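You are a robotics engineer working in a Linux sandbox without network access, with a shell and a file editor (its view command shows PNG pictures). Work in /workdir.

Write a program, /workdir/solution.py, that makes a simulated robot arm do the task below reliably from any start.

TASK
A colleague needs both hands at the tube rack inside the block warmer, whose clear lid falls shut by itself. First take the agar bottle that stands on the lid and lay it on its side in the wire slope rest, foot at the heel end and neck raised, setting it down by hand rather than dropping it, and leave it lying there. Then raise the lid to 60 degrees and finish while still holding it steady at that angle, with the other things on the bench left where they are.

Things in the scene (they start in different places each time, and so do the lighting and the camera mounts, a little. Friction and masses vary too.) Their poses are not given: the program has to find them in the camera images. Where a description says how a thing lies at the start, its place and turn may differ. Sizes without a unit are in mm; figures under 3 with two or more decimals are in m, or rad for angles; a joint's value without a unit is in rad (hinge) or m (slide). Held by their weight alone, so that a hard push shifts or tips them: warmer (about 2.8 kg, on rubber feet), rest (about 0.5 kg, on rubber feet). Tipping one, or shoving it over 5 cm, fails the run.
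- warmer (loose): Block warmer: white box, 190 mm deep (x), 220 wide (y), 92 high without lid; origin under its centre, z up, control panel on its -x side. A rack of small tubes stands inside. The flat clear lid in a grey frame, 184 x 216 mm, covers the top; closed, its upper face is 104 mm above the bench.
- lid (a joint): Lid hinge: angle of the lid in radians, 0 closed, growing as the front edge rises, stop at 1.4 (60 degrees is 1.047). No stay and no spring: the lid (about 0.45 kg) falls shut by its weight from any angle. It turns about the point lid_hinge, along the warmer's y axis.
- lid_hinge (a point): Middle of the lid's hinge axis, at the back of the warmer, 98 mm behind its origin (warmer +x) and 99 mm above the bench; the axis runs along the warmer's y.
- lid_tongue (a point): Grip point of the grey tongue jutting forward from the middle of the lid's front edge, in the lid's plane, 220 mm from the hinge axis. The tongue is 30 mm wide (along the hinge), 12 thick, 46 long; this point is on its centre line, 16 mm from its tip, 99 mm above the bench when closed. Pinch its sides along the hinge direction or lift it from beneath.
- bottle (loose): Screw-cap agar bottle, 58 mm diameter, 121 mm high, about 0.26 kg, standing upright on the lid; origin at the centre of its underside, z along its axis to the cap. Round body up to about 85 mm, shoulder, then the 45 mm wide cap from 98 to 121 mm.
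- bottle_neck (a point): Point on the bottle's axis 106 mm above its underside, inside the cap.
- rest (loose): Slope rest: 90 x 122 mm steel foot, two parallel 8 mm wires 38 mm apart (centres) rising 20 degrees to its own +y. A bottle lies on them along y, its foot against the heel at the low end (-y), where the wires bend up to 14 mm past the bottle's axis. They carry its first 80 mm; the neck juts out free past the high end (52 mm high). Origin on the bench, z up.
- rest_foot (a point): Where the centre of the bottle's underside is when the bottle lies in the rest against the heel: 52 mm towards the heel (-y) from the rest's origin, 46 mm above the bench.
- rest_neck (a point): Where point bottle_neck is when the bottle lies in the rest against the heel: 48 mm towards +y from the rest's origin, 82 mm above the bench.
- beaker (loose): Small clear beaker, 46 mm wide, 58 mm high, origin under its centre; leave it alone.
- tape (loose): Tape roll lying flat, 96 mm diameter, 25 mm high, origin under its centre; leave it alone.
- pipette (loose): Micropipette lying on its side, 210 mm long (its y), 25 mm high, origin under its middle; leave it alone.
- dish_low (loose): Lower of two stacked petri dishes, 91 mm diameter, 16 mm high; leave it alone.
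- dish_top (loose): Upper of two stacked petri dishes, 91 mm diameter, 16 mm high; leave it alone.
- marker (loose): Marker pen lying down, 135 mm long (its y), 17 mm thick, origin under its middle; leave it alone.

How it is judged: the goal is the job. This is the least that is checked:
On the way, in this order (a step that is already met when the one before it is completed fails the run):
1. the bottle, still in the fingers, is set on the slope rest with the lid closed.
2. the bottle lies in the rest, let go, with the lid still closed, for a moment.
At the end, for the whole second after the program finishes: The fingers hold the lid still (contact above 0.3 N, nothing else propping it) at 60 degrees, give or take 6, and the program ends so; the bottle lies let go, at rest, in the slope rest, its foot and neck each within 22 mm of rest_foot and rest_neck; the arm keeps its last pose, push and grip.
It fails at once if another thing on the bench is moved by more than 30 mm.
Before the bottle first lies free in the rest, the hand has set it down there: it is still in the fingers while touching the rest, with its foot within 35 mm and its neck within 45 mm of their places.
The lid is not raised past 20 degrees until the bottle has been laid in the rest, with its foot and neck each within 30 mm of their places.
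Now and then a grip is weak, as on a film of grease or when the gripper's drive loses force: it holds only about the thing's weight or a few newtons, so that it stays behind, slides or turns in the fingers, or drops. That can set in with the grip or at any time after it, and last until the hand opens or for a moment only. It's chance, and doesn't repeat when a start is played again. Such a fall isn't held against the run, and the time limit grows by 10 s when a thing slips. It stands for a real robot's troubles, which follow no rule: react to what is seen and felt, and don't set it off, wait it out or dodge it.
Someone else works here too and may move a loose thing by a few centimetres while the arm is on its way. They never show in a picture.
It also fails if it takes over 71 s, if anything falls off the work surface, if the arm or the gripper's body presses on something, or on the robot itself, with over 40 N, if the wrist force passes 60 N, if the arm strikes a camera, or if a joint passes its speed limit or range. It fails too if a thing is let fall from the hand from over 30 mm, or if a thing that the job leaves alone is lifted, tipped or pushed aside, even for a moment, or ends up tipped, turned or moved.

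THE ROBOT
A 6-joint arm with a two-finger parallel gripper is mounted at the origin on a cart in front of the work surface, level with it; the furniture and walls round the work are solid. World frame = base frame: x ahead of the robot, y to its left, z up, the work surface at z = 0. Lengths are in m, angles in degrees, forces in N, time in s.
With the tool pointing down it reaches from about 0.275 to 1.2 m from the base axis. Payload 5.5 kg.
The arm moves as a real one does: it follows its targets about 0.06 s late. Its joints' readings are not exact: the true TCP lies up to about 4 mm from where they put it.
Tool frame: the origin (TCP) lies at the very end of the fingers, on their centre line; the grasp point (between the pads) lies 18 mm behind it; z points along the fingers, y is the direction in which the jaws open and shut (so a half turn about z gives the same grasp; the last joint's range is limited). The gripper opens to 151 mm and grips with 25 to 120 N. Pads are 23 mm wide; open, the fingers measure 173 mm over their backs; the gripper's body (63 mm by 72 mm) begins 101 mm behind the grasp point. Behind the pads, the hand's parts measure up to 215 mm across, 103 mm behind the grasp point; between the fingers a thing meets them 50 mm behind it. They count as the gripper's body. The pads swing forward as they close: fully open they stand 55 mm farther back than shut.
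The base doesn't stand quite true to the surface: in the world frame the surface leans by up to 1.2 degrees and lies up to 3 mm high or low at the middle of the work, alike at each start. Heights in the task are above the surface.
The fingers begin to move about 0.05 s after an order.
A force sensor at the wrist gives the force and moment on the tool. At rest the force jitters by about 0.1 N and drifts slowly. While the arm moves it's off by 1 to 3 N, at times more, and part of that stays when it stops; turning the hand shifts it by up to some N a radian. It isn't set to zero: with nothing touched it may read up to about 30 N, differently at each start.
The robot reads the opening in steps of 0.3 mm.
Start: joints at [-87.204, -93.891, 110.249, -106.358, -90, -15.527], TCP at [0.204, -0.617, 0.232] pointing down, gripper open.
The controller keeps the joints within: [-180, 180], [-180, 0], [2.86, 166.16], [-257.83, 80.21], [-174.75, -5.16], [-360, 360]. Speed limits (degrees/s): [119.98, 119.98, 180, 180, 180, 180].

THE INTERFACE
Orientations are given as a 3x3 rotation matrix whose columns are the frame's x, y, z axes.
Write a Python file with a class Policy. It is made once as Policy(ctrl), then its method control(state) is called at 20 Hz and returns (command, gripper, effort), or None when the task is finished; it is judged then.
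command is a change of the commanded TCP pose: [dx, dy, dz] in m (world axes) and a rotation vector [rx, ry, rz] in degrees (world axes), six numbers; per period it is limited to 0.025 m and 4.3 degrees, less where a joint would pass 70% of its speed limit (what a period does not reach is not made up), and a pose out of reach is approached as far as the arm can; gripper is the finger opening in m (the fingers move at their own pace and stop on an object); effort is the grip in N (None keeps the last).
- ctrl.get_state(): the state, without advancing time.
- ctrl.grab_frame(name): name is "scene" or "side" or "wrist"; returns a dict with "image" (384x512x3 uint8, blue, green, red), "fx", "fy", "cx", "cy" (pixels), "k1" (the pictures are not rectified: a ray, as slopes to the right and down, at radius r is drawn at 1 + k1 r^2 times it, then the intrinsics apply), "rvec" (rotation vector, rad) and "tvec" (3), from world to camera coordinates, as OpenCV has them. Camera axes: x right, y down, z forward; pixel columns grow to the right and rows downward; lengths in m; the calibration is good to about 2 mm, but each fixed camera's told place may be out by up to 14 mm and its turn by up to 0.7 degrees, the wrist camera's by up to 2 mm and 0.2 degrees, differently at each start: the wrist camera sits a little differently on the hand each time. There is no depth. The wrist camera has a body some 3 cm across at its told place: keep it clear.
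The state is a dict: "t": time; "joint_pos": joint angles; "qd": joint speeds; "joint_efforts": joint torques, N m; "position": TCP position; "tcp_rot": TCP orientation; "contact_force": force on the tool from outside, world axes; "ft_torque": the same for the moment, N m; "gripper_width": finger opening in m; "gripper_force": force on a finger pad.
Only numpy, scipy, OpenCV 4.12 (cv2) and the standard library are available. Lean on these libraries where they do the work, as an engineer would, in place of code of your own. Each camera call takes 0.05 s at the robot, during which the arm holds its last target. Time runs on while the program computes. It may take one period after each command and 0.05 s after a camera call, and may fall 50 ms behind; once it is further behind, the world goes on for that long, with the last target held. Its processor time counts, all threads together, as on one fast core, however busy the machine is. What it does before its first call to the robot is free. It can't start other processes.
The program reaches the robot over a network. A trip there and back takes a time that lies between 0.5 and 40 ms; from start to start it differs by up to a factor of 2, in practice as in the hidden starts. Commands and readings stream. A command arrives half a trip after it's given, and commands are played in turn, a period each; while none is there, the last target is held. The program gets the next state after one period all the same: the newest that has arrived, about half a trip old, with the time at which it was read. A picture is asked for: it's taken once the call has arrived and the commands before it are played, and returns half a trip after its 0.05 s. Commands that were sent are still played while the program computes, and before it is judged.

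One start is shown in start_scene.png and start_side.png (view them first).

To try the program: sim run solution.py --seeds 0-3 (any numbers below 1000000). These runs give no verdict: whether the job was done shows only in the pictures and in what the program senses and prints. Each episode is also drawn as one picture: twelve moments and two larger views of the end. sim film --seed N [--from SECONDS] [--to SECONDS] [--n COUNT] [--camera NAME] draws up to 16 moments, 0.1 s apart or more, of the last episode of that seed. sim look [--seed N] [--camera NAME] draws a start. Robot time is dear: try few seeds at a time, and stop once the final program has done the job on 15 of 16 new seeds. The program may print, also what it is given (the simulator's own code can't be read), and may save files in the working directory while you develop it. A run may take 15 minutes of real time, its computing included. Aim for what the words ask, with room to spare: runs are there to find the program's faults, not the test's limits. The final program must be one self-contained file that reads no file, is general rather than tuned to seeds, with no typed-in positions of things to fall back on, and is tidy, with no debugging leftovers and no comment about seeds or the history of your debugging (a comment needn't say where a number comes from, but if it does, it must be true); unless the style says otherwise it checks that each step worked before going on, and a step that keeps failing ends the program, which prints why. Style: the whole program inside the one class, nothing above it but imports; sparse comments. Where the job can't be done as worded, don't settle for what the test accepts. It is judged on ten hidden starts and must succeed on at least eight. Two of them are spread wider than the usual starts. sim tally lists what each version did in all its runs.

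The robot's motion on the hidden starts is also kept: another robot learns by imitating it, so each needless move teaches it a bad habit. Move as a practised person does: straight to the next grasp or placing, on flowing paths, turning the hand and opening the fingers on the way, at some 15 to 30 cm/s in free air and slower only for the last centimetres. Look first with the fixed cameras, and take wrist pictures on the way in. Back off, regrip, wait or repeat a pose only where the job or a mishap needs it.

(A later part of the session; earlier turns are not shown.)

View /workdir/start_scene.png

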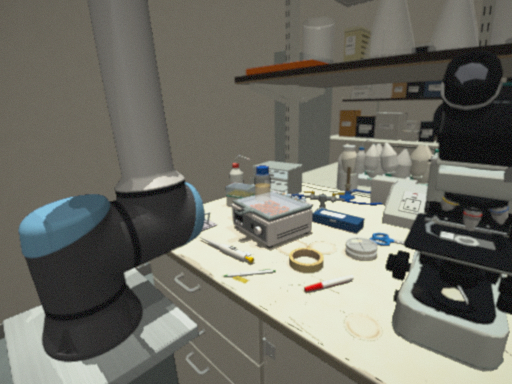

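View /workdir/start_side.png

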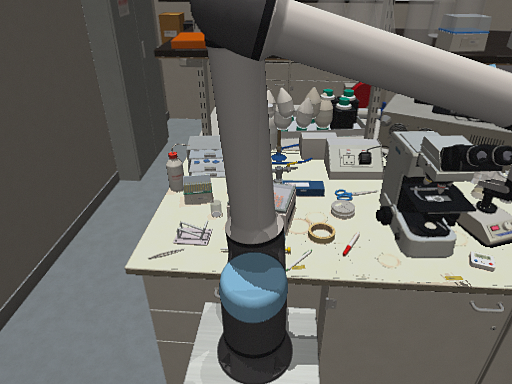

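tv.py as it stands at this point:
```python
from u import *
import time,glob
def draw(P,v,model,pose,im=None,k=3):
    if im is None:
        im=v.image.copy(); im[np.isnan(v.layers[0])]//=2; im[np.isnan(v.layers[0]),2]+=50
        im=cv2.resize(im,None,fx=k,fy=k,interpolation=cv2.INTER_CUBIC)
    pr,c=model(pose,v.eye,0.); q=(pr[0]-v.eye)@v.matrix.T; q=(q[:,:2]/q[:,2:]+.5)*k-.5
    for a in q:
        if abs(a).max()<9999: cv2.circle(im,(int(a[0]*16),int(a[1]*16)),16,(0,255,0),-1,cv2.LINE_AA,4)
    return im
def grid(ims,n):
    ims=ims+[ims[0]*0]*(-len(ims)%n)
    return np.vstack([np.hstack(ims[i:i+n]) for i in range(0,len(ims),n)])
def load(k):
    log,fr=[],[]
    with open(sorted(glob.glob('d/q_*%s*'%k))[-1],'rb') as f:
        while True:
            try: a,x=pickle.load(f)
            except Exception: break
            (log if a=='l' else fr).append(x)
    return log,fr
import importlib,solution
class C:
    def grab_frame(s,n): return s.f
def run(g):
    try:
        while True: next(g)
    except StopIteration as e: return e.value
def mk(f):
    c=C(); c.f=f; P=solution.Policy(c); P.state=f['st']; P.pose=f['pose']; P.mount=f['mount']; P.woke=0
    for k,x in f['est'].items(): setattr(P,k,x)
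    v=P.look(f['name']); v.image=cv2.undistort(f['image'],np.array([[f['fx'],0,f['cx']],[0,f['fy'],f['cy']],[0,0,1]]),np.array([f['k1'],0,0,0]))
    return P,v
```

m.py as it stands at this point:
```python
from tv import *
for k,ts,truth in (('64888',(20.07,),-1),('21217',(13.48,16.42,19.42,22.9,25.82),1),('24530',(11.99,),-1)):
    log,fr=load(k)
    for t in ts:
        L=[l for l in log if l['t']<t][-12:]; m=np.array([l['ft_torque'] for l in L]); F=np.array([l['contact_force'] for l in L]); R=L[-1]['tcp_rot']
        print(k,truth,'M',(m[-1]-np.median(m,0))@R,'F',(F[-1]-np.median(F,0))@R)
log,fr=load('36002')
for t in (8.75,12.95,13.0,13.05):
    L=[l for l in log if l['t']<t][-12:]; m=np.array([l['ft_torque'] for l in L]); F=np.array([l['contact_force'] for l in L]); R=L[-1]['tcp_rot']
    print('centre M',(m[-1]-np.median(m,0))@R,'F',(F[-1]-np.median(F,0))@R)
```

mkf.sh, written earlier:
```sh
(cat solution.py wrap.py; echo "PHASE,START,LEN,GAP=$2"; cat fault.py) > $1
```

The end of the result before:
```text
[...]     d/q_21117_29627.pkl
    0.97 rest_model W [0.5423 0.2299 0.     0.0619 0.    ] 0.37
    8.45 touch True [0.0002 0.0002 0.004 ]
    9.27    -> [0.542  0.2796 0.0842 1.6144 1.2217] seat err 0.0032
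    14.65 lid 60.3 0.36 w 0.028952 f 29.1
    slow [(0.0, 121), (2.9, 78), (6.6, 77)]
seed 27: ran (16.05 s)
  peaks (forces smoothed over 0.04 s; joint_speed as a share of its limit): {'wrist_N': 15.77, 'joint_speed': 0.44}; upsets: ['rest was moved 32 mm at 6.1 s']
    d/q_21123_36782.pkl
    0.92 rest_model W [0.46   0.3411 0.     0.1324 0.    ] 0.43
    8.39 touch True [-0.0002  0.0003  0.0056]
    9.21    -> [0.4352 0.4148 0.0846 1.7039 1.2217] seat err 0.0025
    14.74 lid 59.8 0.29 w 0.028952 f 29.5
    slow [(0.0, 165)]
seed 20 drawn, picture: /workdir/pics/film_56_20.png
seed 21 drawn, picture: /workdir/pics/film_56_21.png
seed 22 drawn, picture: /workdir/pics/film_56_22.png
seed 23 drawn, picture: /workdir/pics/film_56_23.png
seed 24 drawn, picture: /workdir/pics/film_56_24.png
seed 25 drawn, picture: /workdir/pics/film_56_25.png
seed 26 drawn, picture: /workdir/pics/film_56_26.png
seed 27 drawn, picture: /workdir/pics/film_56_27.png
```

```bash
cd /workdir; grep -A28 '^seed 20: ran' o1.txt | cut -c1-140 | sed -n 8,30p; cat > m.py <<'E'
from tv import *
log,fr=load('63116'); A=[]
for f in [f for f in fr if f['name']=='wrist'][-4:]:
    P,v=mk(f); A.append(draw(P,v,P.bottle_model,P.bottle,k=1))
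log,fr=load('48413'); w=[f for f in fr if f['name']=='wrist' and 'grip' in f['est']]
for f in w[1:5]:
    P,v=mk(f); A.append(draw(P,v,P.rest_model,P.rest,draw(P,v,P.bottle_model,P.held(v.hand),k=2),k=2)[130:514,300:812])
cv2.imwrite('a.png',cv2.convertScaleAbs(grid(A,4),alpha=1.3))
for l in log:
    if 8.3<l['t']<9.3: print(round(l['t'],2),l['position'][2].round(4),l['contact_force'].round(1))
E
python3 m.py
```

View /workdir/a.png

```text
    3.02 warmer_model  [ 0.5717 -0.0229  0.0046  0.2336  0.    ] 0.36
    3.07 bottle_model  [ 0.5454 -0.0354  0.2192  0.      0.    ] 0.50
    3.07    -> [ 0.5454 -0.0354  0.2192  0.      0.    ]
    3.12 rest_model  [ 0.4725  0.3757  0.0004 -0.3082  0.    ] 0.35
    3.62 bottle_model  [ 0.5431 -0.0397  0.2192  0.      0.    ] 0.48
    3.62    -> [ 0.5431 -0.0397  0.2192  0.      0.    ]
    4.03 bottle_model  [ 0.5548 -0.0247  0.217   0.      0.    ] 0.48
    4.03    -> [ 0.5548 -0.0247  0.217   0.      0.    ]
    6.63 grip [-0.0424  0.0012 -0.0382  0.9599] 0.44 w 0.0563 f 30
    6.68 rest_model  [ 0.4478  0.3768  0.0011 -0.3122  0.    ] 0.41
    7.18 grip [-0.0424  0.0012 -0.0381  0.9599] 0.44 w 0.0563 f 30
    7.23 rest_model  [ 0.4488  0.3761  0.0015 -0.313   0.    ] 0.43
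    7.59 grip [-0.0428  0.0016 -0.027   0.9599] 0.42 w 0.0563 f 30
    7.64 rest_model  [ 0.4492  0.3763  0.0017 -0.3101  0.    ] 0.42
    9.09 touch True [-0.0001 -0.0001 -0.0073]
    9.19 grip [-0.0428  0.0016 -0.027   0.9599] 0.44 w 0.0563 f 31
    9.94 bottle_model  [0.4668 0.4249 0.0853 1.2453 1.2217] 0.62
    9.94    -> [0.4668 0.4249 0.0853 1.2453 1.2217] seat err 0.0021
    11.80 warmer_model  [ 0.5701 -0.0244  0.0019  0.2324  0.    ] 0.41
    12.45 warmer_model  [ 0.5708 -0.0238  0.0026  0.2325  0.    ] 0.41
    15.36 lid 59.8 0.31 w 0.028623 f 29.1
    slow [(0.0, 140)]
8.34 0.0603 [16.2 -2.6 -0.9]
8.39 0.0595 [16.4 -2.3 -1. ]
8.44 0.0586 [16.2 -2.7 -1.3]
8.49 0.0577 [16.5 -2.5 -1.1]
8.54 0.0568 [16.5 -2.9 -1.3]
8.59 0.056 [16.2 -2.7 -1.2]
8.64 0.0551 [16.4 -2.4 -1.2]
8.69 0.0542 [16.3 -3.2 -1.3]
8.74 0.0533 [16.3 -2.6 -1.1]
8.79 0.0524 [16.2 -2.7 -1.2]
8.84 0.0515 [16.2 -2.7 -1. ]
8.89 0.0506 [16.3 -2.8 -0.9]
8.94 0.0497 [16.1 -2.6 -0.9]
8.99 0.0488 [16.2 -2.8 -1. ]
9.04 0.0479 [16.7 -2.8 -1.3]
9.09 0.0471 [18.2 -5.5  4. ]
9.19 0.0468 [13.8 -5.5 11.2]
9.24 0.0469 [16.2 -5.1  5.9]
9.29 0.0468 [16.4 -2.5  2.1]
```

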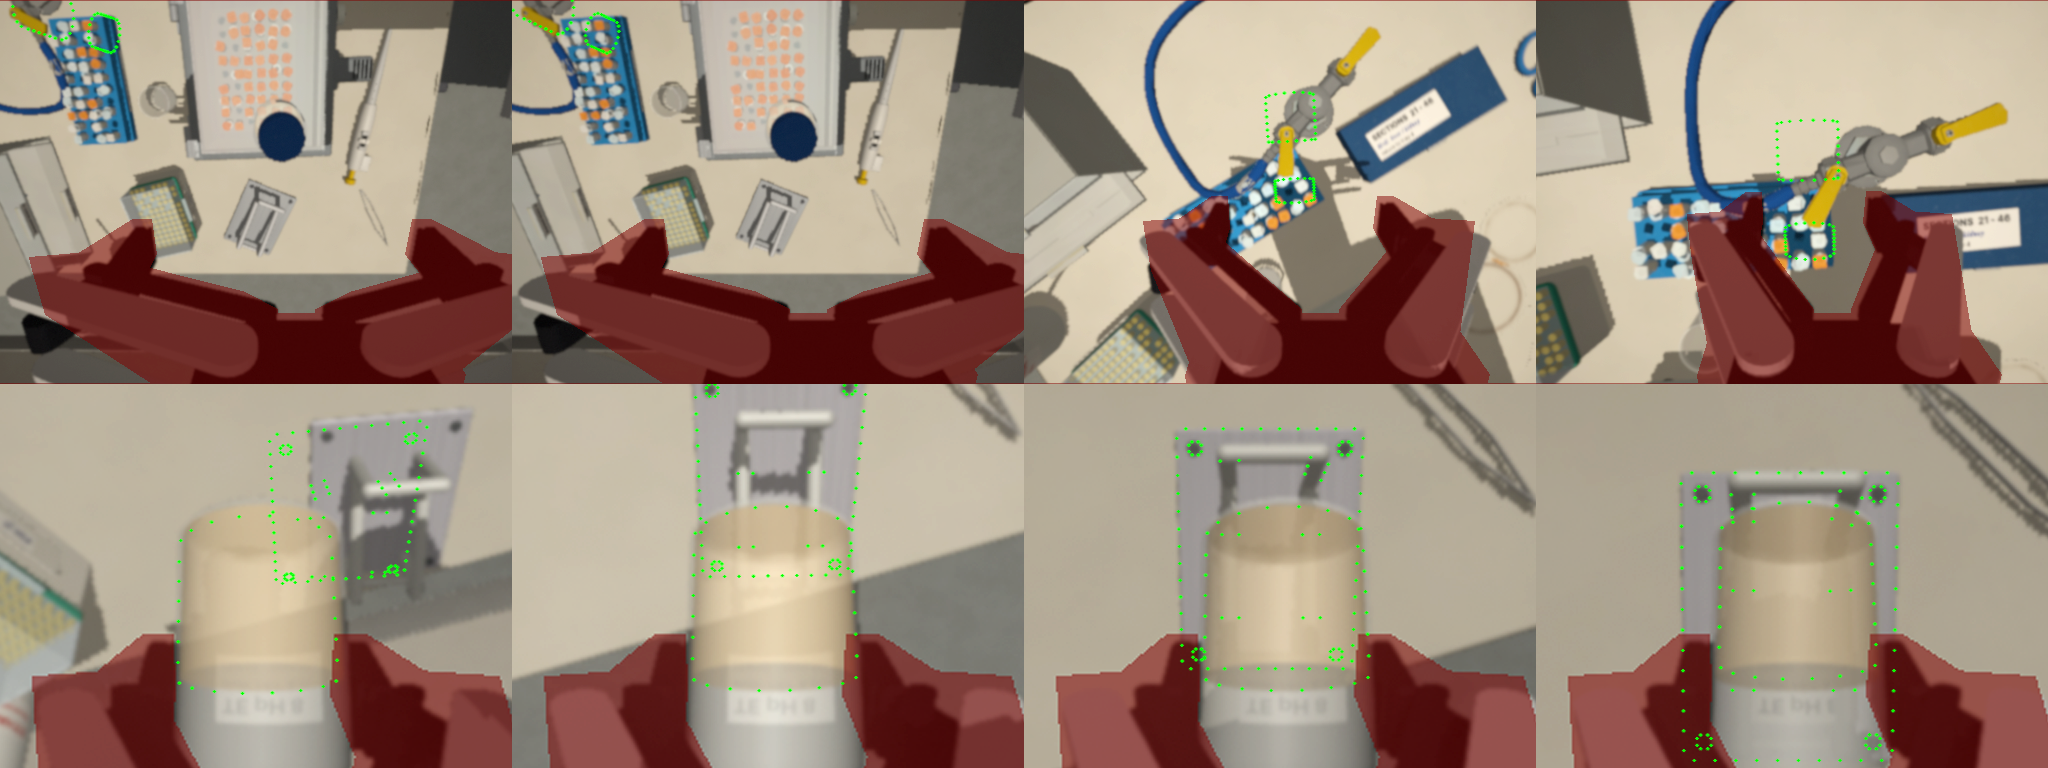

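```bash
cd /workdir && cat -n solution.py
```

```bash
cd /workdir && cat wrap.py; cat mkf.sh; cat tv.py; cat ed.py; ls; sim tally | tail -40
```

```text
     1	import itertools
     2	import time
     3	from collections import deque
     4	from types import SimpleNamespace
     5	
     6	import cv2
     7	import numpy as np
     8	from scipy.interpolate import BSpline
     9	from scipy.optimize import minimize
    10	from scipy.spatial.transform import Rotation
    11	
    12	
    13	class Policy:
    14	    """Lays the agar bottle in the slope rest, then holds the warmer's lid at 60 degrees.
    15	
    16	    A pose is five numbers (m, rad): x, y, z, heading, and the hand's forward tilt, the
    17	    bottle's lean or the lid's angle. The hand's place is its grasp point, the bottle's the
    18	    centre of its cap. Steps are generators that yield once a control period.
    19	    """
    20	
    21	    class Mishap(Exception):
    22	        """A step went wrong with nothing left in the hand, and can be tried again."""
    23	
    24	    class Failure(Exception):
    25	        """The job can't go on."""
    26	
    27	    PERIOD, CRUISE, ACCEL, CREEP = .05, .28, .7, .018
    28	    METRIC = np.array([1, 1, 1, .21, .24])
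    29	    UP = np.array([0, 0, 1., 0, 0])
    30	    LINKS = (.1807, 0, 90), (0, -.6127, 0), (0, -.5716, 0), (.1742, 0, 90), (.1199, 0, -90), (0, 0, 0)
    31	    JOINT_SPEEDS, SENSOR_LEVER = np.radians([120, 120, 180, 180, 180, 180]), .375
    32	
    33	    SEARCH_CENTRE, SEARCH_SPAN = np.array([.57, .09, 0, 0, 0]), (.22, .39)
    34	    HINGE, LID_TOP, TONGUE_RADIUS, LID_GOAL = np.array([.098, 0, .099]), .104, .221, np.radians(60)
    35	    CAP_HEIGHT, GRIP_HEIGHT = .1095, .053
    36	    SEAT_FOOT, SEAT_LEAN = np.array([0, -.052, .046]), np.radians(70)
    37	
    38	    # Edge cues: picture layer, gain, and whether a step of either sign counts.
    39	    BRIGHTER, DARKER, CONTRAST = (0, 5, 0), (0, -4, 0), (0, 3, 1)
    40	    STEEL, BLUE, AMBER = (1, 16, 0), (2, 2.5, 0), (3, 12, 0)
    41	
    42	    def __init__(self, ctrl):
    43	        cv2.setNumThreads(1)
    44	        self.ctrl = ctrl
    45	        self.warmer_edges, self.rest_edges = self.build_warmer(), self.build_rest()
    46	        self.state = self.pose = self.sent = self.mount = self.woke = None
    47	        self.warmer = self.rest = self.bottle = self.grip = None
    48	        self.rest_seen = self.laid = False
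    49	        self.opening, self.effort, self.blocked = .125, 28., 0
    50	        self.forces, self.moments = deque(maxlen=12), deque(maxlen=12)
    51	        self.steps = self.job()
    52	
    53	    def control(self, state):
    54	        self.state, self.woke = state, time.process_time()
    55	        self.forces.append(np.array(state['contact_force']))
    56	        self.moments.append(np.array(state['ft_torque']))
    57	        if self.pose is None:
    58	            self.pose = self.sent = self.hand_pose(state['position'], state['tcp_rot'], np.pi / 2)
    59	        if next(self.steps, 'done') == 'done':
    60	            return None
    61	        # Stay inside the controller's limits, so that the commanded pose is always known.
    62	        step = self.twist(self.sent, self.pose)
    63	        load = max(1, np.linalg.norm(step[:3]) / .024, np.linalg.norm(step[3:]) / .073, self.joint_load(step) / .6)
    64	        before, self.sent = self.sent, self.sent + (self.pose - self.sent) / load
    65	        step = self.twist(before, self.sent)
    66	        return np.r_[step[:3], np.degrees(step[3:])], self.opening, self.effort
    67	
    68	    # ---- The job ----
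    69	
    70	    def job(self):
    71	        try:
    72	            lead_in, first_looks = yield from self.survey()
    73	            for _ in range(6):
    74	                try:
    75	                    if not self.laid:
    76	                        yield from self.pick_bottle(lead_in, first_looks)
    77	                        yield from self.lay_bottle()
    78	                    yield from self.pinch_tongue()
    79	                    yield from self.raise_lid()
    80	                    return
    81	                except self.Mishap as why:
    82	                    print(f'{self.state["t"]:.1f} s: {why}')
    83	                    lead_in, first_looks = [], []
    84	                    yield from self.recover()
    85	            raise self.Failure('too many mishaps')
    86	        except self.Failure as why:
    87	            print(f'Stopped: {why}')
    88	
    89	    def survey(self):
    90	        """Finds things with the fixed cameras; returns the way in and the looks to take on it."""
    91	        shot = self.ctrl.grab_frame('wrist')
    92	        rot, eye = self.camera_pose(shot)
    93	        self.mount = rot @ self.state['tcp_rot'], rot @ (self.state['position'] - eye)
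    94	        scene, side = self.look('scene'), self.look('side')
    95	        self.warmer, score = yield from self.fit(scene, self.warmer_model, self.SEARCH_CENTRE, self.SEARCH_SPAN, .014, .8, 3)
    96	        if score < .2:
    97	            raise self.Failure('the warmer is not to be seen')
    98	        on_lid = np.r_[self.warmer[:2], self.LID_TOP + self.CAP_HEIGHT, 0, 0]
    99	        self.bottle, score = yield from self.fit(scene, self.cap_model, on_lid, .14, .008)
   100	        if score < .35:
   101	            raise self.Failure('no bottle is to be seen on the lid')
   102	
   103	        def guess_rest():
   104	            self.hide(side, [self.warmer_hull()])
   105	            self.rest, _ = yield from self.fit(side, self.rest_model, self.SEARCH_CENTRE, self.SEARCH_SPAN, .012, .8, 6)
   106	
   107	        def see_all():
   108	            view = self.look('wrist')
   109	            yield from self.see_warmer(view, .05)
   110	            self.bottle[2] = self.warmer[2] + self.LID_TOP + self.CAP_HEIGHT
   111	            if (yield from self.see_bottle(view, .08)):
   112	                self.opening = .1
   113	            yield from self.see_rest(view)
   114	
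   115	        # The hand swings in towards the base, round the equipment that overhangs the bench's edge.
   116	        start, grasp = self.pose, self.grasp_pose()
   117	        lead_in = [np.r_[start[:3] + (-.09, .08, .01), self.blend(start, grasp, .1, .03)],
   118	                   np.r_[start[:3] + (-.03, .33, .05), self.blend(start, grasp, .85, .45)]]
   119	        return lead_in, [(np.inf, guess_rest), (.33, see_all)]
   120	
   121	    def grasp_pose(self):
   122	        heading, lean = self.bottle[3:]
   123	        centre = self.on_axis(self.bottle, self.GRIP_HEIGHT)
   124	        if lean:
   125	            return np.r_[centre + (0, 0, .005), self.reachable(heading), np.radians(75) - lean]
   126	        # Come from the right as far as leaves the wrist over the clear part of the bench.
   127	        heading = np.arcsin(np.clip((centre[1] + .27) / .31, .42, .85))
   128	        return np.r_[centre, heading, np.radians(55 if centre[2] > self.LID_TOP else 40)]
   129	
   130	    def pick_bottle(self, lead_in, first_looks):
   131	        distance, lying, seen = np.linalg.norm((self.grasp_pose() - self.pose)[:3]), self.bottle[4] > 0, []
   132	
   133	        def route():
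   134	            grasp = self.grasp_pose()
   135	            return [*lead_in, *(self.behind(grasp, d) for d in (.19, .07) if d < distance - .03), grasp]
   136	
   137	        def check(last=False):
   138	            view = self.look('wrist')
   139	            self.opening = .072 if lying else .1
   140	            seen.append((yield from self.see_bottle(view, .05)))
   141	            if last and not any(seen):
   142	                raise self.Mishap('the bottle is not where it was seen')
   143	
   144	        looks = [(.165, check), (.07, lambda: check(True))] if distance > .1 else []
   145	        # A fallen bottle may lie close to other things, so the way down to it is felt.
   146	        if (yield from self.travel(route, first_looks + looks, .035 * lying,
   147	                                   lambda to_go: self.bumped(5 if lying and to_go < .045 else 12))):
   148	            self.blocked = self.struck_side() * lying
   149	            raise self.Mishap('bumped into something on the way to the bottle')
   150	        if not (yield from self.squeeze(.045, .064)):
   151	            raise self.Mishap('no firm hold of the bottle')
   152	        self.grip = self.grip_of(self.pose, self.bottle)
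   153	
   154	    def seat(self, gap=0.):
   155	        """The bottle's pose in the rest, with a gap to the heel."""
   156	        foot = self.rest[:3] + self.turn(self.rest[3]) @ self.SEAT_FOOT
   157	        angles = self.rest[3] + np.pi / 2, self.SEAT_LEAN
   158	        return np.r_[foot + self.turn(*angles)[:, 2] * (self.CAP_HEIGHT + gap), angles]
   159	
   160	    def seat_error(self, bottle):
   161	        return max(np.linalg.norm(self.on_axis(bottle, h) - self.on_axis(self.seat(), h)) for h in (0, .106))
   162	
   163	    def placing_pose(self):
   164	        seat = self.seat(.005)
   165	        pose = np.r_[0, 0, 0, seat[3], np.clip(self.grip[3] - seat[4], -1, .6)]
   166	        pose[:3] = self.on_axis(seat, self.GRIP_HEIGHT) - self.on_axis(self.held(pose), self.GRIP_HEIGHT)
   167	        return pose
   168	
   169	    def lay_bottle(self):
   170	        for attempt in range(4):
   171	            touched = yield from self.carry(attempt == 0)
   172	            self.stop()
   173	            self.pose[2] -= .0004
   174	            view = self.look('wrist')
   175	            yield from self.see_grip(view)
   176	            as_planned = touched and np.linalg.norm((self.pose - self.placing_pose())[:3]) < .01
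   177	            if not as_planned:
   178	                yield from self.see_rest(view)
   179	            bottle = self.held(view.hand)
   180	            low = (self.on_axis(bottle, self.GRIP_HEIGHT) - self.on_axis(self.seat(), self.GRIP_HEIGHT))[2] < .003
   181	            if as_planned or ((touched or low) and self.rest_seen and self.seat_error(bottle) < .02):
   182	                self.opening, self.grip, self.bottle = .075, None, bottle
   183	                yield from self.hold(3)
   184	                return
   185	            print(f'{self.state["t"]:.1f} s: the bottle is not seated in the rest')
   186	        raise self.Failure('the bottle does not go into the rest')
   187	
   188	    def carry(self, picked_up):
   189	        """Brings the held bottle down on the rest; returns whether it touched something."""
   190	        start, origin, overshoot = self.pose.copy(), self.held(self.pose), .01
   191	        far = np.linalg.norm((self.placing_pose() - start) * self.METRIC) > .1
   192	        blind = not picked_up and not self.rest_seen
   193	        upright = picked_up and not self.bottle[4]
   194	        stayed = lost_sight = False
   195	
   196	        def route():
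   197	            end = self.placing_pose()
   198	            ahead = np.array([np.cos(end[3]), np.sin(end[3]), 0, 0, 0])
   199	            hang = np.linalg.norm(self.on_axis(self.held(end), 0) - end[:3])
   200	            clear = max(self.warmer[2] + self.LID_TOP + hang + .05, start[2] + .05)
   201	            over = [np.r_[.85 * start[:2] + .15 * end[:2], clear, self.blend(start, end, .15, .05)],
   202	                    np.r_[end[:2], clear, self.blend(start, end, 1, .55)]]
   203	            if blind:
   204	                over.insert(1, np.r_[end[:2] - .1 * ahead[:2], clear + .08, end[3], .6])
   205	            lift = max(.03, clear - start[2] - .04) if far else .03
   206	            # The hand tips over last, so that the camera sees the heel past the bottle's foot.
   207	            return [start + lift * self.UP, *(over if far or blind else [start + .09 * self.UP]),
   208	                    end + .012 * ahead + (0, 0, .06, 0, .15), end + .025 * self.UP, end - overshoot * self.UP]
   209	
   210	        def check_lift():
   211	            nonlocal stayed
   212	            view, sags = self.look('wrist'), np.arange(-.004, .03, .001)
   213	            scores = self.match(view, self.bottle_model, self.held(view.hand), .0015, np.outer(sags, (0, 0, -1)))
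   214	            stayed = scores[sags > .006].max() > scores[sags < .004].max() + .08
   215	            if stayed:
   216	                self.grip = self.grip_of(view.hand, self.held(view.hand) - sags[scores.argmax()] * self.UP)
   217	            yield from self.share_time()
   218	
   219	        def check(last=False):
   220	            nonlocal lost_sight
   221	            view = self.look('wrist')
   222	            yield from self.see_grip(view)
   223	            yield from self.see_rest(view)
   224	            lost_sight = last and not self.rest_seen
   225	
   226	        def touch(to_go):
   227	            return self.bumped() or (to_go < .06 and self.push()[2] > (3.5 if to_go < .022 else 6))
   228	
   229	        def until(to_go):
   230	            if self.state['gripper_width'] < .033:
   231	                raise self.Mishap('the bottle slipped out of the fingers')
   232	            return stayed or lost_sight or (to_go < length - .02 and touch(to_go))
   233	
   234	        length = self.plan([start, *route()])[1][0]
   235	        looks = [(length - .024, check_lift)] * upright + [(d, check) for d in (.32, .19) if d < length - .06]
   236	        stopped = yield from self.travel(route, looks + [(.095, lambda: check(True))], overshoot + .007, until)
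   237	        if stayed:
   238	            self.stop()
   239	            back = self.pose - max(self.held(self.pose)[2] - origin[2], .001) * self.UP
   240	            yield from self.travel(lambda: [back], creep=.006, until=lambda _: self.push()[2] > 4)
   241	            raise self.Mishap('the bottle slid in the fingers as it was lifted')
   242	        return stopped and not lost_sight
   243	
   244	    def tongue_pose(self, angle):
   245	        """The hand follows the lid's turn as far as the arm's reach and the shelf allow."""
   246	        frame = self.turn(self.warmer[3])
   247	        shut, top, point = (self.warmer[:3] + frame @ (self.HINGE - self.turn(0, a)[:, 0] * self.TONGUE_RADIUS)
   248	                            for a in (0, self.LID_GOAL, angle))
   249	        tilts = np.arcsin(np.clip([(np.hypot(*shut[:2]) - .3) / .38, (.76 - top[0]) / .38], 0, .42))
   250	        return np.r_[point, self.warmer[3], tilts[0] - tilts.sum() * angle / self.LID_GOAL]
   251	
   252	    def pinch_tongue(self):
   253	        start, at_rest, seen = self.pose.copy(), not self.laid, []
   254	
   255	        def route():
   256	            end = self.tongue_pose(0)
   257	            away = [self.behind(start, .05), np.r_[self.behind(start, .08)[:2], .2, self.blend(start, end, .2, .2)]]
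   258	            return [*away * at_rest, self.behind(end, .11), self.behind(end, .05), end]
   259	
   260	        def check_bottle():
   261	            self.bottle = self.seat()
   262	            self.laid = (yield from self.see_bottle(self.look('wrist'), .025)) and self.seat_error(self.bottle) < .016
< truncated lines 263-578 >
... in zip(np.radians(self.state['joint_pos']), self.LINKS):
   579	            columns.append(np.r_[np.cross(rot[:, 2], self.state['position'] - origin), rot[:, 2]])
   580	            rot = rot @ self.turn(angle)
   581	            origin = origin + rot @ (length, 0, offset)
   582	            rot = rot @ Rotation.from_euler('x', skew, degrees=True).as_matrix()
   583	        turns = np.linalg.lstsq(np.transpose(columns), step, rcond=None)[0]
   584	        return np.max(np.abs(turns) / self.JOINT_SPEEDS) / self.PERIOD
   585	
   586	    def hand_pose(self, tcp, rot, near):
   587	        heading = near + self.wrap(np.arctan2(-rot[0][1], rot[1][1]) - near)
   588	        return np.r_[tcp - .018 * np.transpose(rot)[2], heading, np.arctan2(-rot[2][0], -rot[2][2])]
   589	
   590	    def behind(self, pose, distance):
   591	        return pose - np.r_[distance * self.tool(pose)[1][:, 2], 0, 0]
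   592	
   593	    def on_axis(self, bottle, height):
   594	        return bottle[:3] + self.turn(*bottle[3:])[:, 2] * (height - self.CAP_HEIGHT)
   595	
   596	    def grip_of(self, hand, bottle):
   597	        """The cap's place in the hand's frame, and the angle between hand and bottle."""
   598	        return np.r_[(bottle - hand)[:3] @ self.tool(hand)[1], hand[4] + bottle[4]]
   599	
   600	    def held(self, hand):
   601	        return np.r_[hand[:3] + self.tool(hand)[1] @ self.grip[:3], hand[3], self.grip[3] - hand[4]]
   602	
   603	    # ---- Edge models ----
   604	
   605	    @staticmethod
   606	    def line(a, b, count, inward, cue, face=(0, 0, 0), radius=0, reach=99, lid=False):
   607	        """Samples of the edge from a to b (mm), whose inward side shows the cue."""
   608	        a, b = np.array([a, b], float)
   609	        return [np.r_[(a + (b - a) * (i + .5) / count) / 1000, (b - a) / np.linalg.norm(b - a),
   610	                      inward, face, cue, radius / 1000, reach / 1000, lid] for i in range(count)]
   611	
   612	    def rectangle(self, centre, u, v, counts, cue, **kind):
   613	        centre, u, v = np.array([centre, u, v], float)
   614	        return [row for p, q, count in ((u, v, counts[0]), (v, u, counts[1])) for side in (q, -q)
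   615	                for row in self.line(centre + side - p, centre + side + p, count, -side, cue, **kind)]
   616	
   617	    def build_warmer(self):
   618	        """Lid window, lid rim, tongue ribs, control panel, display, tongue sides and vents."""
   619	        top, front = dict(face=(0, 0, 1), lid=True), dict(face=(-1, 0, 0))
   620	        rows = self.rectangle((0, 0, 104), (80.5, 0, 0), (0, 98, 0), (10, 12), self.BRIGHTER, reach=6, **top)
   621	        rows += self.rectangle((0, 0, 101), (93.5, 0, 0), (0, 107.5, 0), (6, 6), self.CONTRAST, lid=True)
   622	        rows += self.rectangle((-124, 0, 106), (12, 0, 0), (0, 11, 0), (4, 2), self.DARKER, reach=3, **top)
   623	        rows += self.rectangle((-97, 0, 49.5), (0, 96.5, 0), (0, 0, 28.5), (12, 4), self.DARKER, **front)
   624	        rows += self.rectangle((-98, 57, 57), (0, 26, 0), (0, 0, 12), (4, 2), self.DARKER, reach=6, **front)
   625	        for side in (-1, 1):
   626	            y = 15 * side
   627	            rows += self.line((-136, y, 101), (-102, y, 101), 4, (0, -side, 0), self.CONTRAST, reach=3, lid=True)
   628	            y = 110 * side
   629	            for z, way in ((27, 1), (41.5, -1)):
   630	                rows += self.line((-63, y, z), (78, y, z), 6, (0, 0, way), self.DARKER, face=(0, side, 0), reach=6)
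   631	        return np.array(rows)
   632	
   633	    def build_rest(self):
   634	        """Steel foot, its four screws, the slope wires and the heel."""
   635	        rows = self.rectangle((0, -10.5, 8), (45, 0, 0), (0, 61, 0), (10, 14), self.STEEL)
   636	        wire = dict(cue=self.CONTRAST, radius=4, reach=4)
   637	        for side in (-1, 1):
   638	            x = 19 * side
   639	            for y in (-62.5, 41.5):
   640	                rows += self.rectangle((36 * side, y, 11), (3, 0, 0), (0, 3, 0), (2, 2), self.DARKER, reach=3)
   641	            for way in (-1, 1):
   642	                rows += self.line((x, -42, 21), (x, 32, 48), 2, (way, 0, 0), **wire)
   643	                rows += self.line((x, -48, 23), (x, -60, 57), 3, (way, 0, 0), **wire)
   644	        return np.array(rows)
   645	
   646	    def straddle(self, edges, pose, eye, reach):
   647	        """Pairs of probes on either side of the edges that face the eye, and their cues."""
   648	        frame = self.turn(pose[3])
   649	        point, along, inward, face, cue = (edges[:, i:i + 3] for i in range(0, 15, 3))
   650	        sight = (eye - pose[:3]) @ frame - point
   651	        sight /= np.linalg.norm(sight, axis=1, keepdims=True)
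   652	        across = np.cross(along, sight)
   653	        length = np.linalg.norm(across, axis=1, keepdims=True)
   654	        across *= np.sign((across * inward).sum(1, keepdims=True)) / length
   655	        seen = (length[:, 0] > .3) & (((face * sight).sum(1) > .12) | ~face.any(1))
   656	        point = point - across * edges[:, 15:16]
   657	        step = across * np.minimum(reach, edges[:, 16:17])
   658	        return np.stack([point + step, point - step])[:, seen] @ frame.T + pose[:3], cue[seen]
   659	
   660	    def warmer_model(self, pose, eye, reach):
   661	        return self.straddle(self.warmer_edges, pose, eye, reach)
   662	
   663	    def lid_model(self, pose, eye, reach):
   664	        edges = self.warmer_edges[self.warmer_edges[:, 17] > 0]
   665	        edges[:, :3] -= self.HINGE
   666	        edges[:, :12] = (edges[:, :12].reshape(-1, 3) @ self.turn(0, pose[4]).T).reshape(-1, 12)
   667	        edges[:, :3] += self.HINGE
   668	        return self.straddle(edges, pose, eye, reach)
   669	
   670	    def rest_model(self, pose, eye, reach):
   671	        return self.straddle(self.rest_edges, pose, eye, reach)
   672	
   673	    def cylinder(self, pose, eye, reach, low, high, radius, cue):
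   674	        """Probes inside and outside the outline of the bottle's part between two heights."""
   675	        frame, centre, half = self.turn(*pose[3:]), self.on_axis(pose, (low + high) / 2), (high - low) / 2
   676	        ex, ey, ez = (eye - centre) @ frame
   677	        flank = np.arccos(min(1, radius / np.hypot(ex, ey)))
   678	        arc, column = np.arange(-.875, .9, .25), np.arange(-.75, .8, .3)
   679	        rims = [np.pi + (np.pi - flank) * arc if end * ez > half else flank * arc for end in (-1, 1)]
   680	        angle = np.arctan2(ey, ex) + np.concatenate([*rims, [flank] * 6, [-flank] * 6])
   681	        unit = np.stack([np.cos(angle), np.sin(angle), np.concatenate([[-1] * 8, [1] * 8, column, column])], 1)
   682	        size = np.array([radius, radius, half])
   683	        return np.stack([unit * (size - reach), unit * (size + reach)]) @ frame.T + centre, np.tile(cue, (len(unit), 1))
   684	
   685	    def cap_model(self, pose, eye, reach):
   686	        return self.cylinder(pose, eye, reach, .098, .121, .0225, self.BLUE)
   687	
   688	    def bottle_model(self, pose, eye, reach):
   689	        cap, agar = self.cap_model(pose, eye, reach), self.cylinder(pose, eye, reach, .003, .052, .0273, self.AMBER)
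   690	        return np.concatenate([cap[0], agar[0]], 1), np.concatenate([cap[1], agar[1]])
   691	
   692	    def warmer_hull(self):
   693	        corners = list(itertools.product((-.097, .097), (-.11, .11), (.01, self.LID_TOP)))
   694	        return corners @ self.turn(self.warmer[3]).T + self.warmer[:3]
   695	
   696	    def bottle_hull(self, pose):
   697	        rings = [(r * np.cos(a), r * np.sin(a), z - self.CAP_HEIGHT) for a in np.arange(12) * np.pi / 6
   698	                 for r, z in ((.031, -.001), (.031, .09), (.025, .123))]
   699	        return rings @ self.turn(*pose[3:]).T + pose[:3]
   700	
   701	    def hand_hulls(self, tcp, rot):
   702	        half = self.state['gripper_width'] / 2
   703	        back = .08 - np.sqrt(max(.08 ** 2 - half ** 2, 0))
   704	        pad = [(x, half + y, z - back) for x in (-.012, .012)
   705	               for y, z in ((.001, .002), (.012, .002), (.001, -.04), (.026, -.04))]
   706	        link = [(x, y, z) for x, inset in ((-.011, 0), (.011, 0), (.019, .012))
   707	                for y, z in ((half + inset + .002, -.046 - back), (half + .037, -.05 - back), (.007 + inset, -.125), (.04, -.145))]
   708	        palm = list(itertools.product((-.02, .02), (0, .04), (-.137, -.16)))
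   709	        return [(np.array(part) * (1, side, 1)) @ rot.T + tcp for part in (pad, link, palm) for side in (-1, 1)]
   710	
   711	    # ---- Matching models to pictures ----
   712	
   713	    @staticmethod
   714	    def camera_pose(shot):
   715	        rot = cv2.Rodrigues(np.array(shot['rvec'], float))[0]
   716	        return rot, -rot.T @ np.ravel(shot['tvec'])
   717	
   718	    def look(self, name):
   719	        """A rectified picture as four cue layers, NaN where it tells nothing."""
   720	        shot = self.ctrl.grab_frame(name)
   721	        lens = np.array([[shot['fx'], 0, shot['cx']], [0, shot['fy'], shot['cy']], [0, 0, 1]])
   722	        image = cv2.undistort(shot['image'], lens, np.array([shot['k1'], 0, 0, 0]))
   723	        blue, green, red = cv2.split(cv2.GaussianBlur(np.float32(image), (0, 0), .7) + 12)
   724	        b, g, r = np.log(blue), np.log(green), np.log(red)
   725	        light, cool = (b + g + r) / 3, b - (g + r) / 2
   726	        white = float(np.percentile(light[::4, ::4], 90))
   727	        colourful = cv2.dilate(np.uint8((np.abs(cool + .1) > .3) | (g - r > .15)), np.ones((9, 9), np.uint8)) > 0
   728	        steel = np.where(colourful | (light < white - 1.1), np.nan, cool - light / 8)
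   729	        vivid = np.maximum(np.minimum(blue - red, 2.5 * (blue - green)) / float(np.exp(white - 1)), -.6)
   730	        layers = np.stack([light, steel, vivid, np.maximum(r - b, 0)])
   731	        layers[:, [0, -1]] = np.nan
   732	        rot, eye = self.camera_pose(shot)
   733	        view = SimpleNamespace(layers=layers, eye=eye, matrix=lens @ rot, focal=shot['fx'])
   734	        if name == 'wrist':
   735	            tcp, tool = eye + rot.T @ self.mount[1], rot.T @ self.mount[0]
   736	            view.hand = self.hand_pose(tcp, tool, self.pose[3])
   737	            self.hide(view, self.hand_hulls(tcp, tool))
   738	        return view
   739	
   740	    @staticmethod
   741	    def hide(view, hulls):
   742	        for points in hulls:
   743	            pixels = (points - view.eye) @ view.matrix.T
   744	            pixels = pixels[pixels[:, 2] > .02]
   745	            if len(pixels) > 2:
   746	                outline = cv2.convexHull(np.int32(pixels[:, :2] / pixels[:, 2:]))
   747	                for layer in view.layers:
   748	                    cv2.fillConvexPoly(layer, outline, np.nan)
   749	
   750	    @staticmethod
   751	    def match(view, model, pose, reach, shifts=((0, 0, 0),)):
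   752	        """Mean edge response (-1 to 1) of a model at pose, for each shift of it."""
   753	        probes, cue = model(pose, view.eye, reach)
   754	        probes = np.float32((probes.reshape(-1, 3) - view.eye) @ view.matrix.T)
   755	        shifts = np.float32(shifts @ view.matrix.T)
   756	        layer, gain, unsigned = np.float32(cue).T
   757	        u, v, w = (probes[:, i] + shifts[:, i:i + 1] for i in range(3))
   758	        _, rows, columns = view.layers.shape
   759	        w = np.maximum(w, 1e-3)
   760	        v = np.clip(v / w, 0, rows - 1) + np.tile(layer * rows, 2)
   761	        values = cv2.remap(view.layers.reshape(-1, columns), u / w, v, cv2.INTER_LINEAR, borderValue=np.nan)
   762	        step = (values[:, :len(cue)] - values[:, len(cue):]) * gain
   763	        size = np.abs(step)
   764	        step = np.where(unsigned, size - .2, step) / (1 + size)
   765	        return np.nansum(step, 1) / (.7 * np.isfinite(step).sum(1) + .3 * len(cue))
   766	
   767	    @staticmethod
   768	    def strays(change, leeway):
   769	        return .005 * np.sum((change / leeway) ** 2)
   770	
   771	    def polish(self, view, model, pose, steps, penalty=lambda pose: 0):
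   772	        """Climbs to the best match along the given steps of the pose."""
   773	        reach, steps = 1.3 * np.linalg.norm(view.eye - pose[:3]) / view.focal, np.array(steps)
   774	
   775	        def cost(k):
   776	            return penalty(pose + k @ steps) - self.match(view, model, pose + k @ steps, reach)[0]
   777	
   778	        simplex = np.r_[np.zeros((1, len(steps))), np.eye(len(steps))]
   779	        best = minimize(cost, simplex[0], method='Nelder-Mead',
   780	                        options=dict(initial_simplex=simplex, maxfev=18 * len(steps), xatol=.1, fatol=.002))
   781	        return pose + best.x @ steps, -best.fun
   782	
   783	    def scan(self, view, model, pose, span, pitch, turns, keep=1):
   784	        """The best distinct poses on a level grid round pose, with their scores."""
   785	        xs, ys = (np.arange(-s, s + pitch / 2, pitch) for s in np.broadcast_to(span, 2))
   786	        shifts = np.stack(np.meshgrid(xs, ys, [0]), -1).reshape(-1, 3)
   787	        reach = max(.7 * pitch, np.linalg.norm(view.eye - pose[:3]) / view.focal)
   788	        scores, found = np.zeros((len(turns), len(shifts))), []
   789	        for i, turn in enumerate(turns):
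   790	            scores[i] = self.match(view, model, pose + (0, 0, 0, turn, 0), reach, shifts)
   791	            yield from self.share_time()
   792	        for _ in range(keep):
   793	            i, k = np.unravel_index(scores.argmax(), scores.shape)
   794	            found.append((pose + np.r_[shifts[k], turns[i], 0], scores[i, k]))
   795	            scores[:, np.linalg.norm(shifts - shifts[k], axis=1) < 2.5 * pitch] = -1
   796	        return found
   797	
   798	    def fit(self, view, model, pose, span, pitch, turn_span=0., keep=1, height=0.):
   799	        """Coarse-to-fine search round pose; height is the leeway of z."""
   800	        count = int(np.ceil(turn_span / (12 * pitch)))
   801	        found = yield from self.scan(view, model, pose, span, pitch, np.arange(-count, count + 1) * 12 * pitch, keep)
   802	        while pitch > .003:
   803	            turns, finer = np.arange(-2, 3) * 4 * pitch if count else [0], []
   804	            for candidate, _ in found:
   805	                finer += yield from self.scan(view, model, candidate, pitch, pitch / 3, turns)
   806	            found, pitch = sorted(finer, key=lambda f: -f[1])[:(len(finer) + 1) // 2], pitch / 3
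   807	        best = found[0][0]
   808	        yield from self.share_time()
   809	        steps = [(.0015, 0, 0, 0, 0), (0, .0015, 0, 0, 0)] + [(0, 0, 0, .02, 0)] * bool(count)
   810	        steps += [np.r_[.012 * (best[:3] - view.eye), 0, 0]] * bool(height)
   811	        return self.polish(view, model, best, steps, lambda p: self.strays(p[2] - pose[2], height or 1))
```

```text


import pickle as _pk, time as _tm
_Base = Policy
np.set_printoptions(precision=4, suppress=True, linewidth=160)
class _Ctrl:
    def __init__(s, c, o): s.c, s.o = c, o
    def get_state(s): return s.c.get_state()
    def grab_frame(s, n):
        f = s.c.grab_frame(n); o = s.o
        o._put('f', dict(f, name=n, st=o.state, pose=o.pose, mount=o.mount, est={k: np.copy(getattr(o, k)) for k in ('warmer', 'rest', 'bottle', 'grip') if getattr(o, k, None) is not None})); return f
class Policy(_Base):
    def __init__(s, c):
        import os
        s._name = 'd/q_%d_%d.pkl' % (_tm.time() % 1e5, int.from_bytes(os.urandom(2), 'big')); s._f = open(s._name, 'wb'); print(s._name); s._slow = []
        super().__init__(_Ctrl(c, s))
    def _put(s, k, x): _pk.dump((k, x), s._f); s._f.flush()
    def _say(s, *a): print('%.2f' % s.state['t'], *a)
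    def fit(s, view, model, pose, span, *a, **k):
        r = yield from super().fit(view, model, pose, span, *a, **k)
        s._say(model.__name__, 'W' if np.size(span) > 1 else '', r[0], '%.2f' % r[1]); return r
    def see_grip(s, view):
        yield from super().see_grip(view)
        s._say('grip', s.grip, '%.2f' % s.match(view, s.bottle_model, s.held(view.hand), .001)[0], 'w %.4f f %.0f' % (s.state['gripper_width'], s.state['gripper_force']))
    def see_bottle(s, *a):
        r = yield from super().see_bottle(*a)
        if r: s._say('   ->', s.bottle, *(['seat err %.4f' % s.seat_error(s.bottle)] if s.bottle[4] else []))
        return r
    def see_lid(s, v):
        r = yield from super().see_lid(v); s._say('lid %.1f %.2f' % (np.degrees(r[0]), r[1]), 'w', s.state['gripper_width'], 'f %.1f' % s.state['gripper_force']); return r
    def carry(s, p):
        r = yield from super().carry(p)
        s._say('touch', r, (s.hand_pose(s.state['position'], s.state['tcp_rot'], s.pose[3]) - s.placing_pose())[:3]); return r
    def control(s, st):
        t = _tm.process_time()
        r = super().control(st)
        c = _tm.process_time() - t
        if c > .075: s._slow.append((round(st['t'], 1), int(c * 1e3)))
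        s._put('l', dict(st, pose=s.pose.copy(), cpu=c, opening=s.opening))
        if r is None: print('slow', s._slow)
        return r
(cat solution.py wrap.py; echo "PHASE,START,LEN,GAP=$2"; cat fault.py) > $1
from u import *
import time,glob
def draw(P,v,model,pose,im=None,k=3):
    if im is None:
        im=v.image.copy(); im[np.isnan(v.layers[0])]//=2; im[np.isnan(v.layers[0]),2]+=50
        im=cv2.resize(im,None,fx=k,fy=k,interpolation=cv2.INTER_CUBIC)
    pr,c=model(pose,v.eye,0.); q=(pr[0]-v.eye)@v.matrix.T; q=(q[:,:2]/q[:,2:]+.5)*k-.5
    for a in q:
        if abs(a).max()<9999: cv2.circle(im,(int(a[0]*16),int(a[1]*16)),16,(0,255,0),-1,cv2.LINE_AA,4)
    return im
def grid(ims,n):
    ims=ims+[ims[0]*0]*(-len(ims)%n)
    return np.vstack([np.hstack(ims[i:i+n]) for i in range(0,len(ims),n)])
def load(k):
    log,fr=[],[]
    with open(sorted(glob.glob('d/q_*%s*'%k))[-1],'rb') as f:
        while True:
            try: a,x=pickle.load(f)
            except Exception: break
            (log if a=='l' else fr).append(x)
    return log,fr
import importlib,solution
class C:
    def grab_frame(s,n): return s.f
def run(g):
    try:
        while True: next(g)
    except StopIteration as e: return e.value
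def mk(f):
    c=C(); c.f=f; P=solution.Policy(c); P.state=f['st']; P.pose=f['pose']; P.mount=f['mount']; P.woke=0
    for k,x in f['est'].items(): setattr(P,k,x)
    v=P.look(f['name']); v.image=cv2.undistort(f['image'],np.array([[f['fx'],0,f['cx']],[0,f['fy'],f['cy']],[0,0,1]]),np.array([f['k1'],0,0,0]))
    return P,v
s=open('solution.py').read()
def rep(a,b):
    global s
    assert s.count(a)==1,a
    s=s.replace(a,b)
def between(a,b,new):
    global s
    i=s.index(a); j=s.index(b,i); s=s[:i]+new+s[j:]
def done(): open('solution.py','w').write(s)
a.png
b.png
c.png
d
dev.py
ed.py
f1.py
f2.py
f3.py
fault.py
kin.py
m.py
m2.py
mkf.sh
mot.py
o1.txt
p0.py
p1.py
p2.py
pics
sh.py
solution.py
start_scene.png
start_side.png
tv.py
u.py
vis.py
wrap.py
versions 1-7: 37 runs
version 8, f1.py: 1 runs, on seeds 13; peak wrist force 17 N, highest fall 0 mm, largest shift of a thing to be left alone 0 mm
version 9, f2.py: 1 runs, on seeds 14; peak wrist force 64 N, highest fall 109 mm, largest shift of a thing to be left alone 174 mm
version 10, f3.py: 1 runs, on seeds 4; peak wrist force 15 N, highest fall 0 mm, largest shift of a thing to be left alone 0 mm
version 11, f1.py: 1 runs, on seeds 15; peak wrist force 14 N, highest fall 57 mm, largest shift of a thing to be left alone 0 mm
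version 12, f2.py: 1 runs, on seeds 16; peak wrist force 24 N, highest fall 59 mm, largest shift of a thing to be left alone 0 mm
version 13, f3.py: 1 runs, on seeds 17; peak wrist force 67 N, highest fall 88 mm, largest shift of a thing to be left alone 0 mm
version 14, f1.py: 1 runs, on seeds 15; peak wrist force 64 N, highest fall 57 mm, largest shift of a thing to be left alone 0 mm
version 15, f2.py: 1 runs, on seeds 14; peak wrist force 13 N, highest fall 107 mm, largest shift of a thing to be left alone 179 mm
version 16, f3.py: 1 runs, on seeds 17; peak wrist force 21 N, highest fall 96 mm, largest shift of a thing to be left alone 0 mm
version 17, f1.py: 1 runs, on seeds 15; peak wrist force 12 N, highest fall 57 mm, largest shift of a thing to be left alone 0 mm
version 18, f2.py: 1 runs, on seeds 18; peak wrist force 60 N, highest fall 31 mm, largest shift of a thing to be left alone 0 mm
version 19, dev.py: 8 runs, on seeds 20-27; peak wrist force 16 N, highest fall 0 mm, largest shift of a thing to be left alone 0 mm
The program as it stands hasn't run.
```

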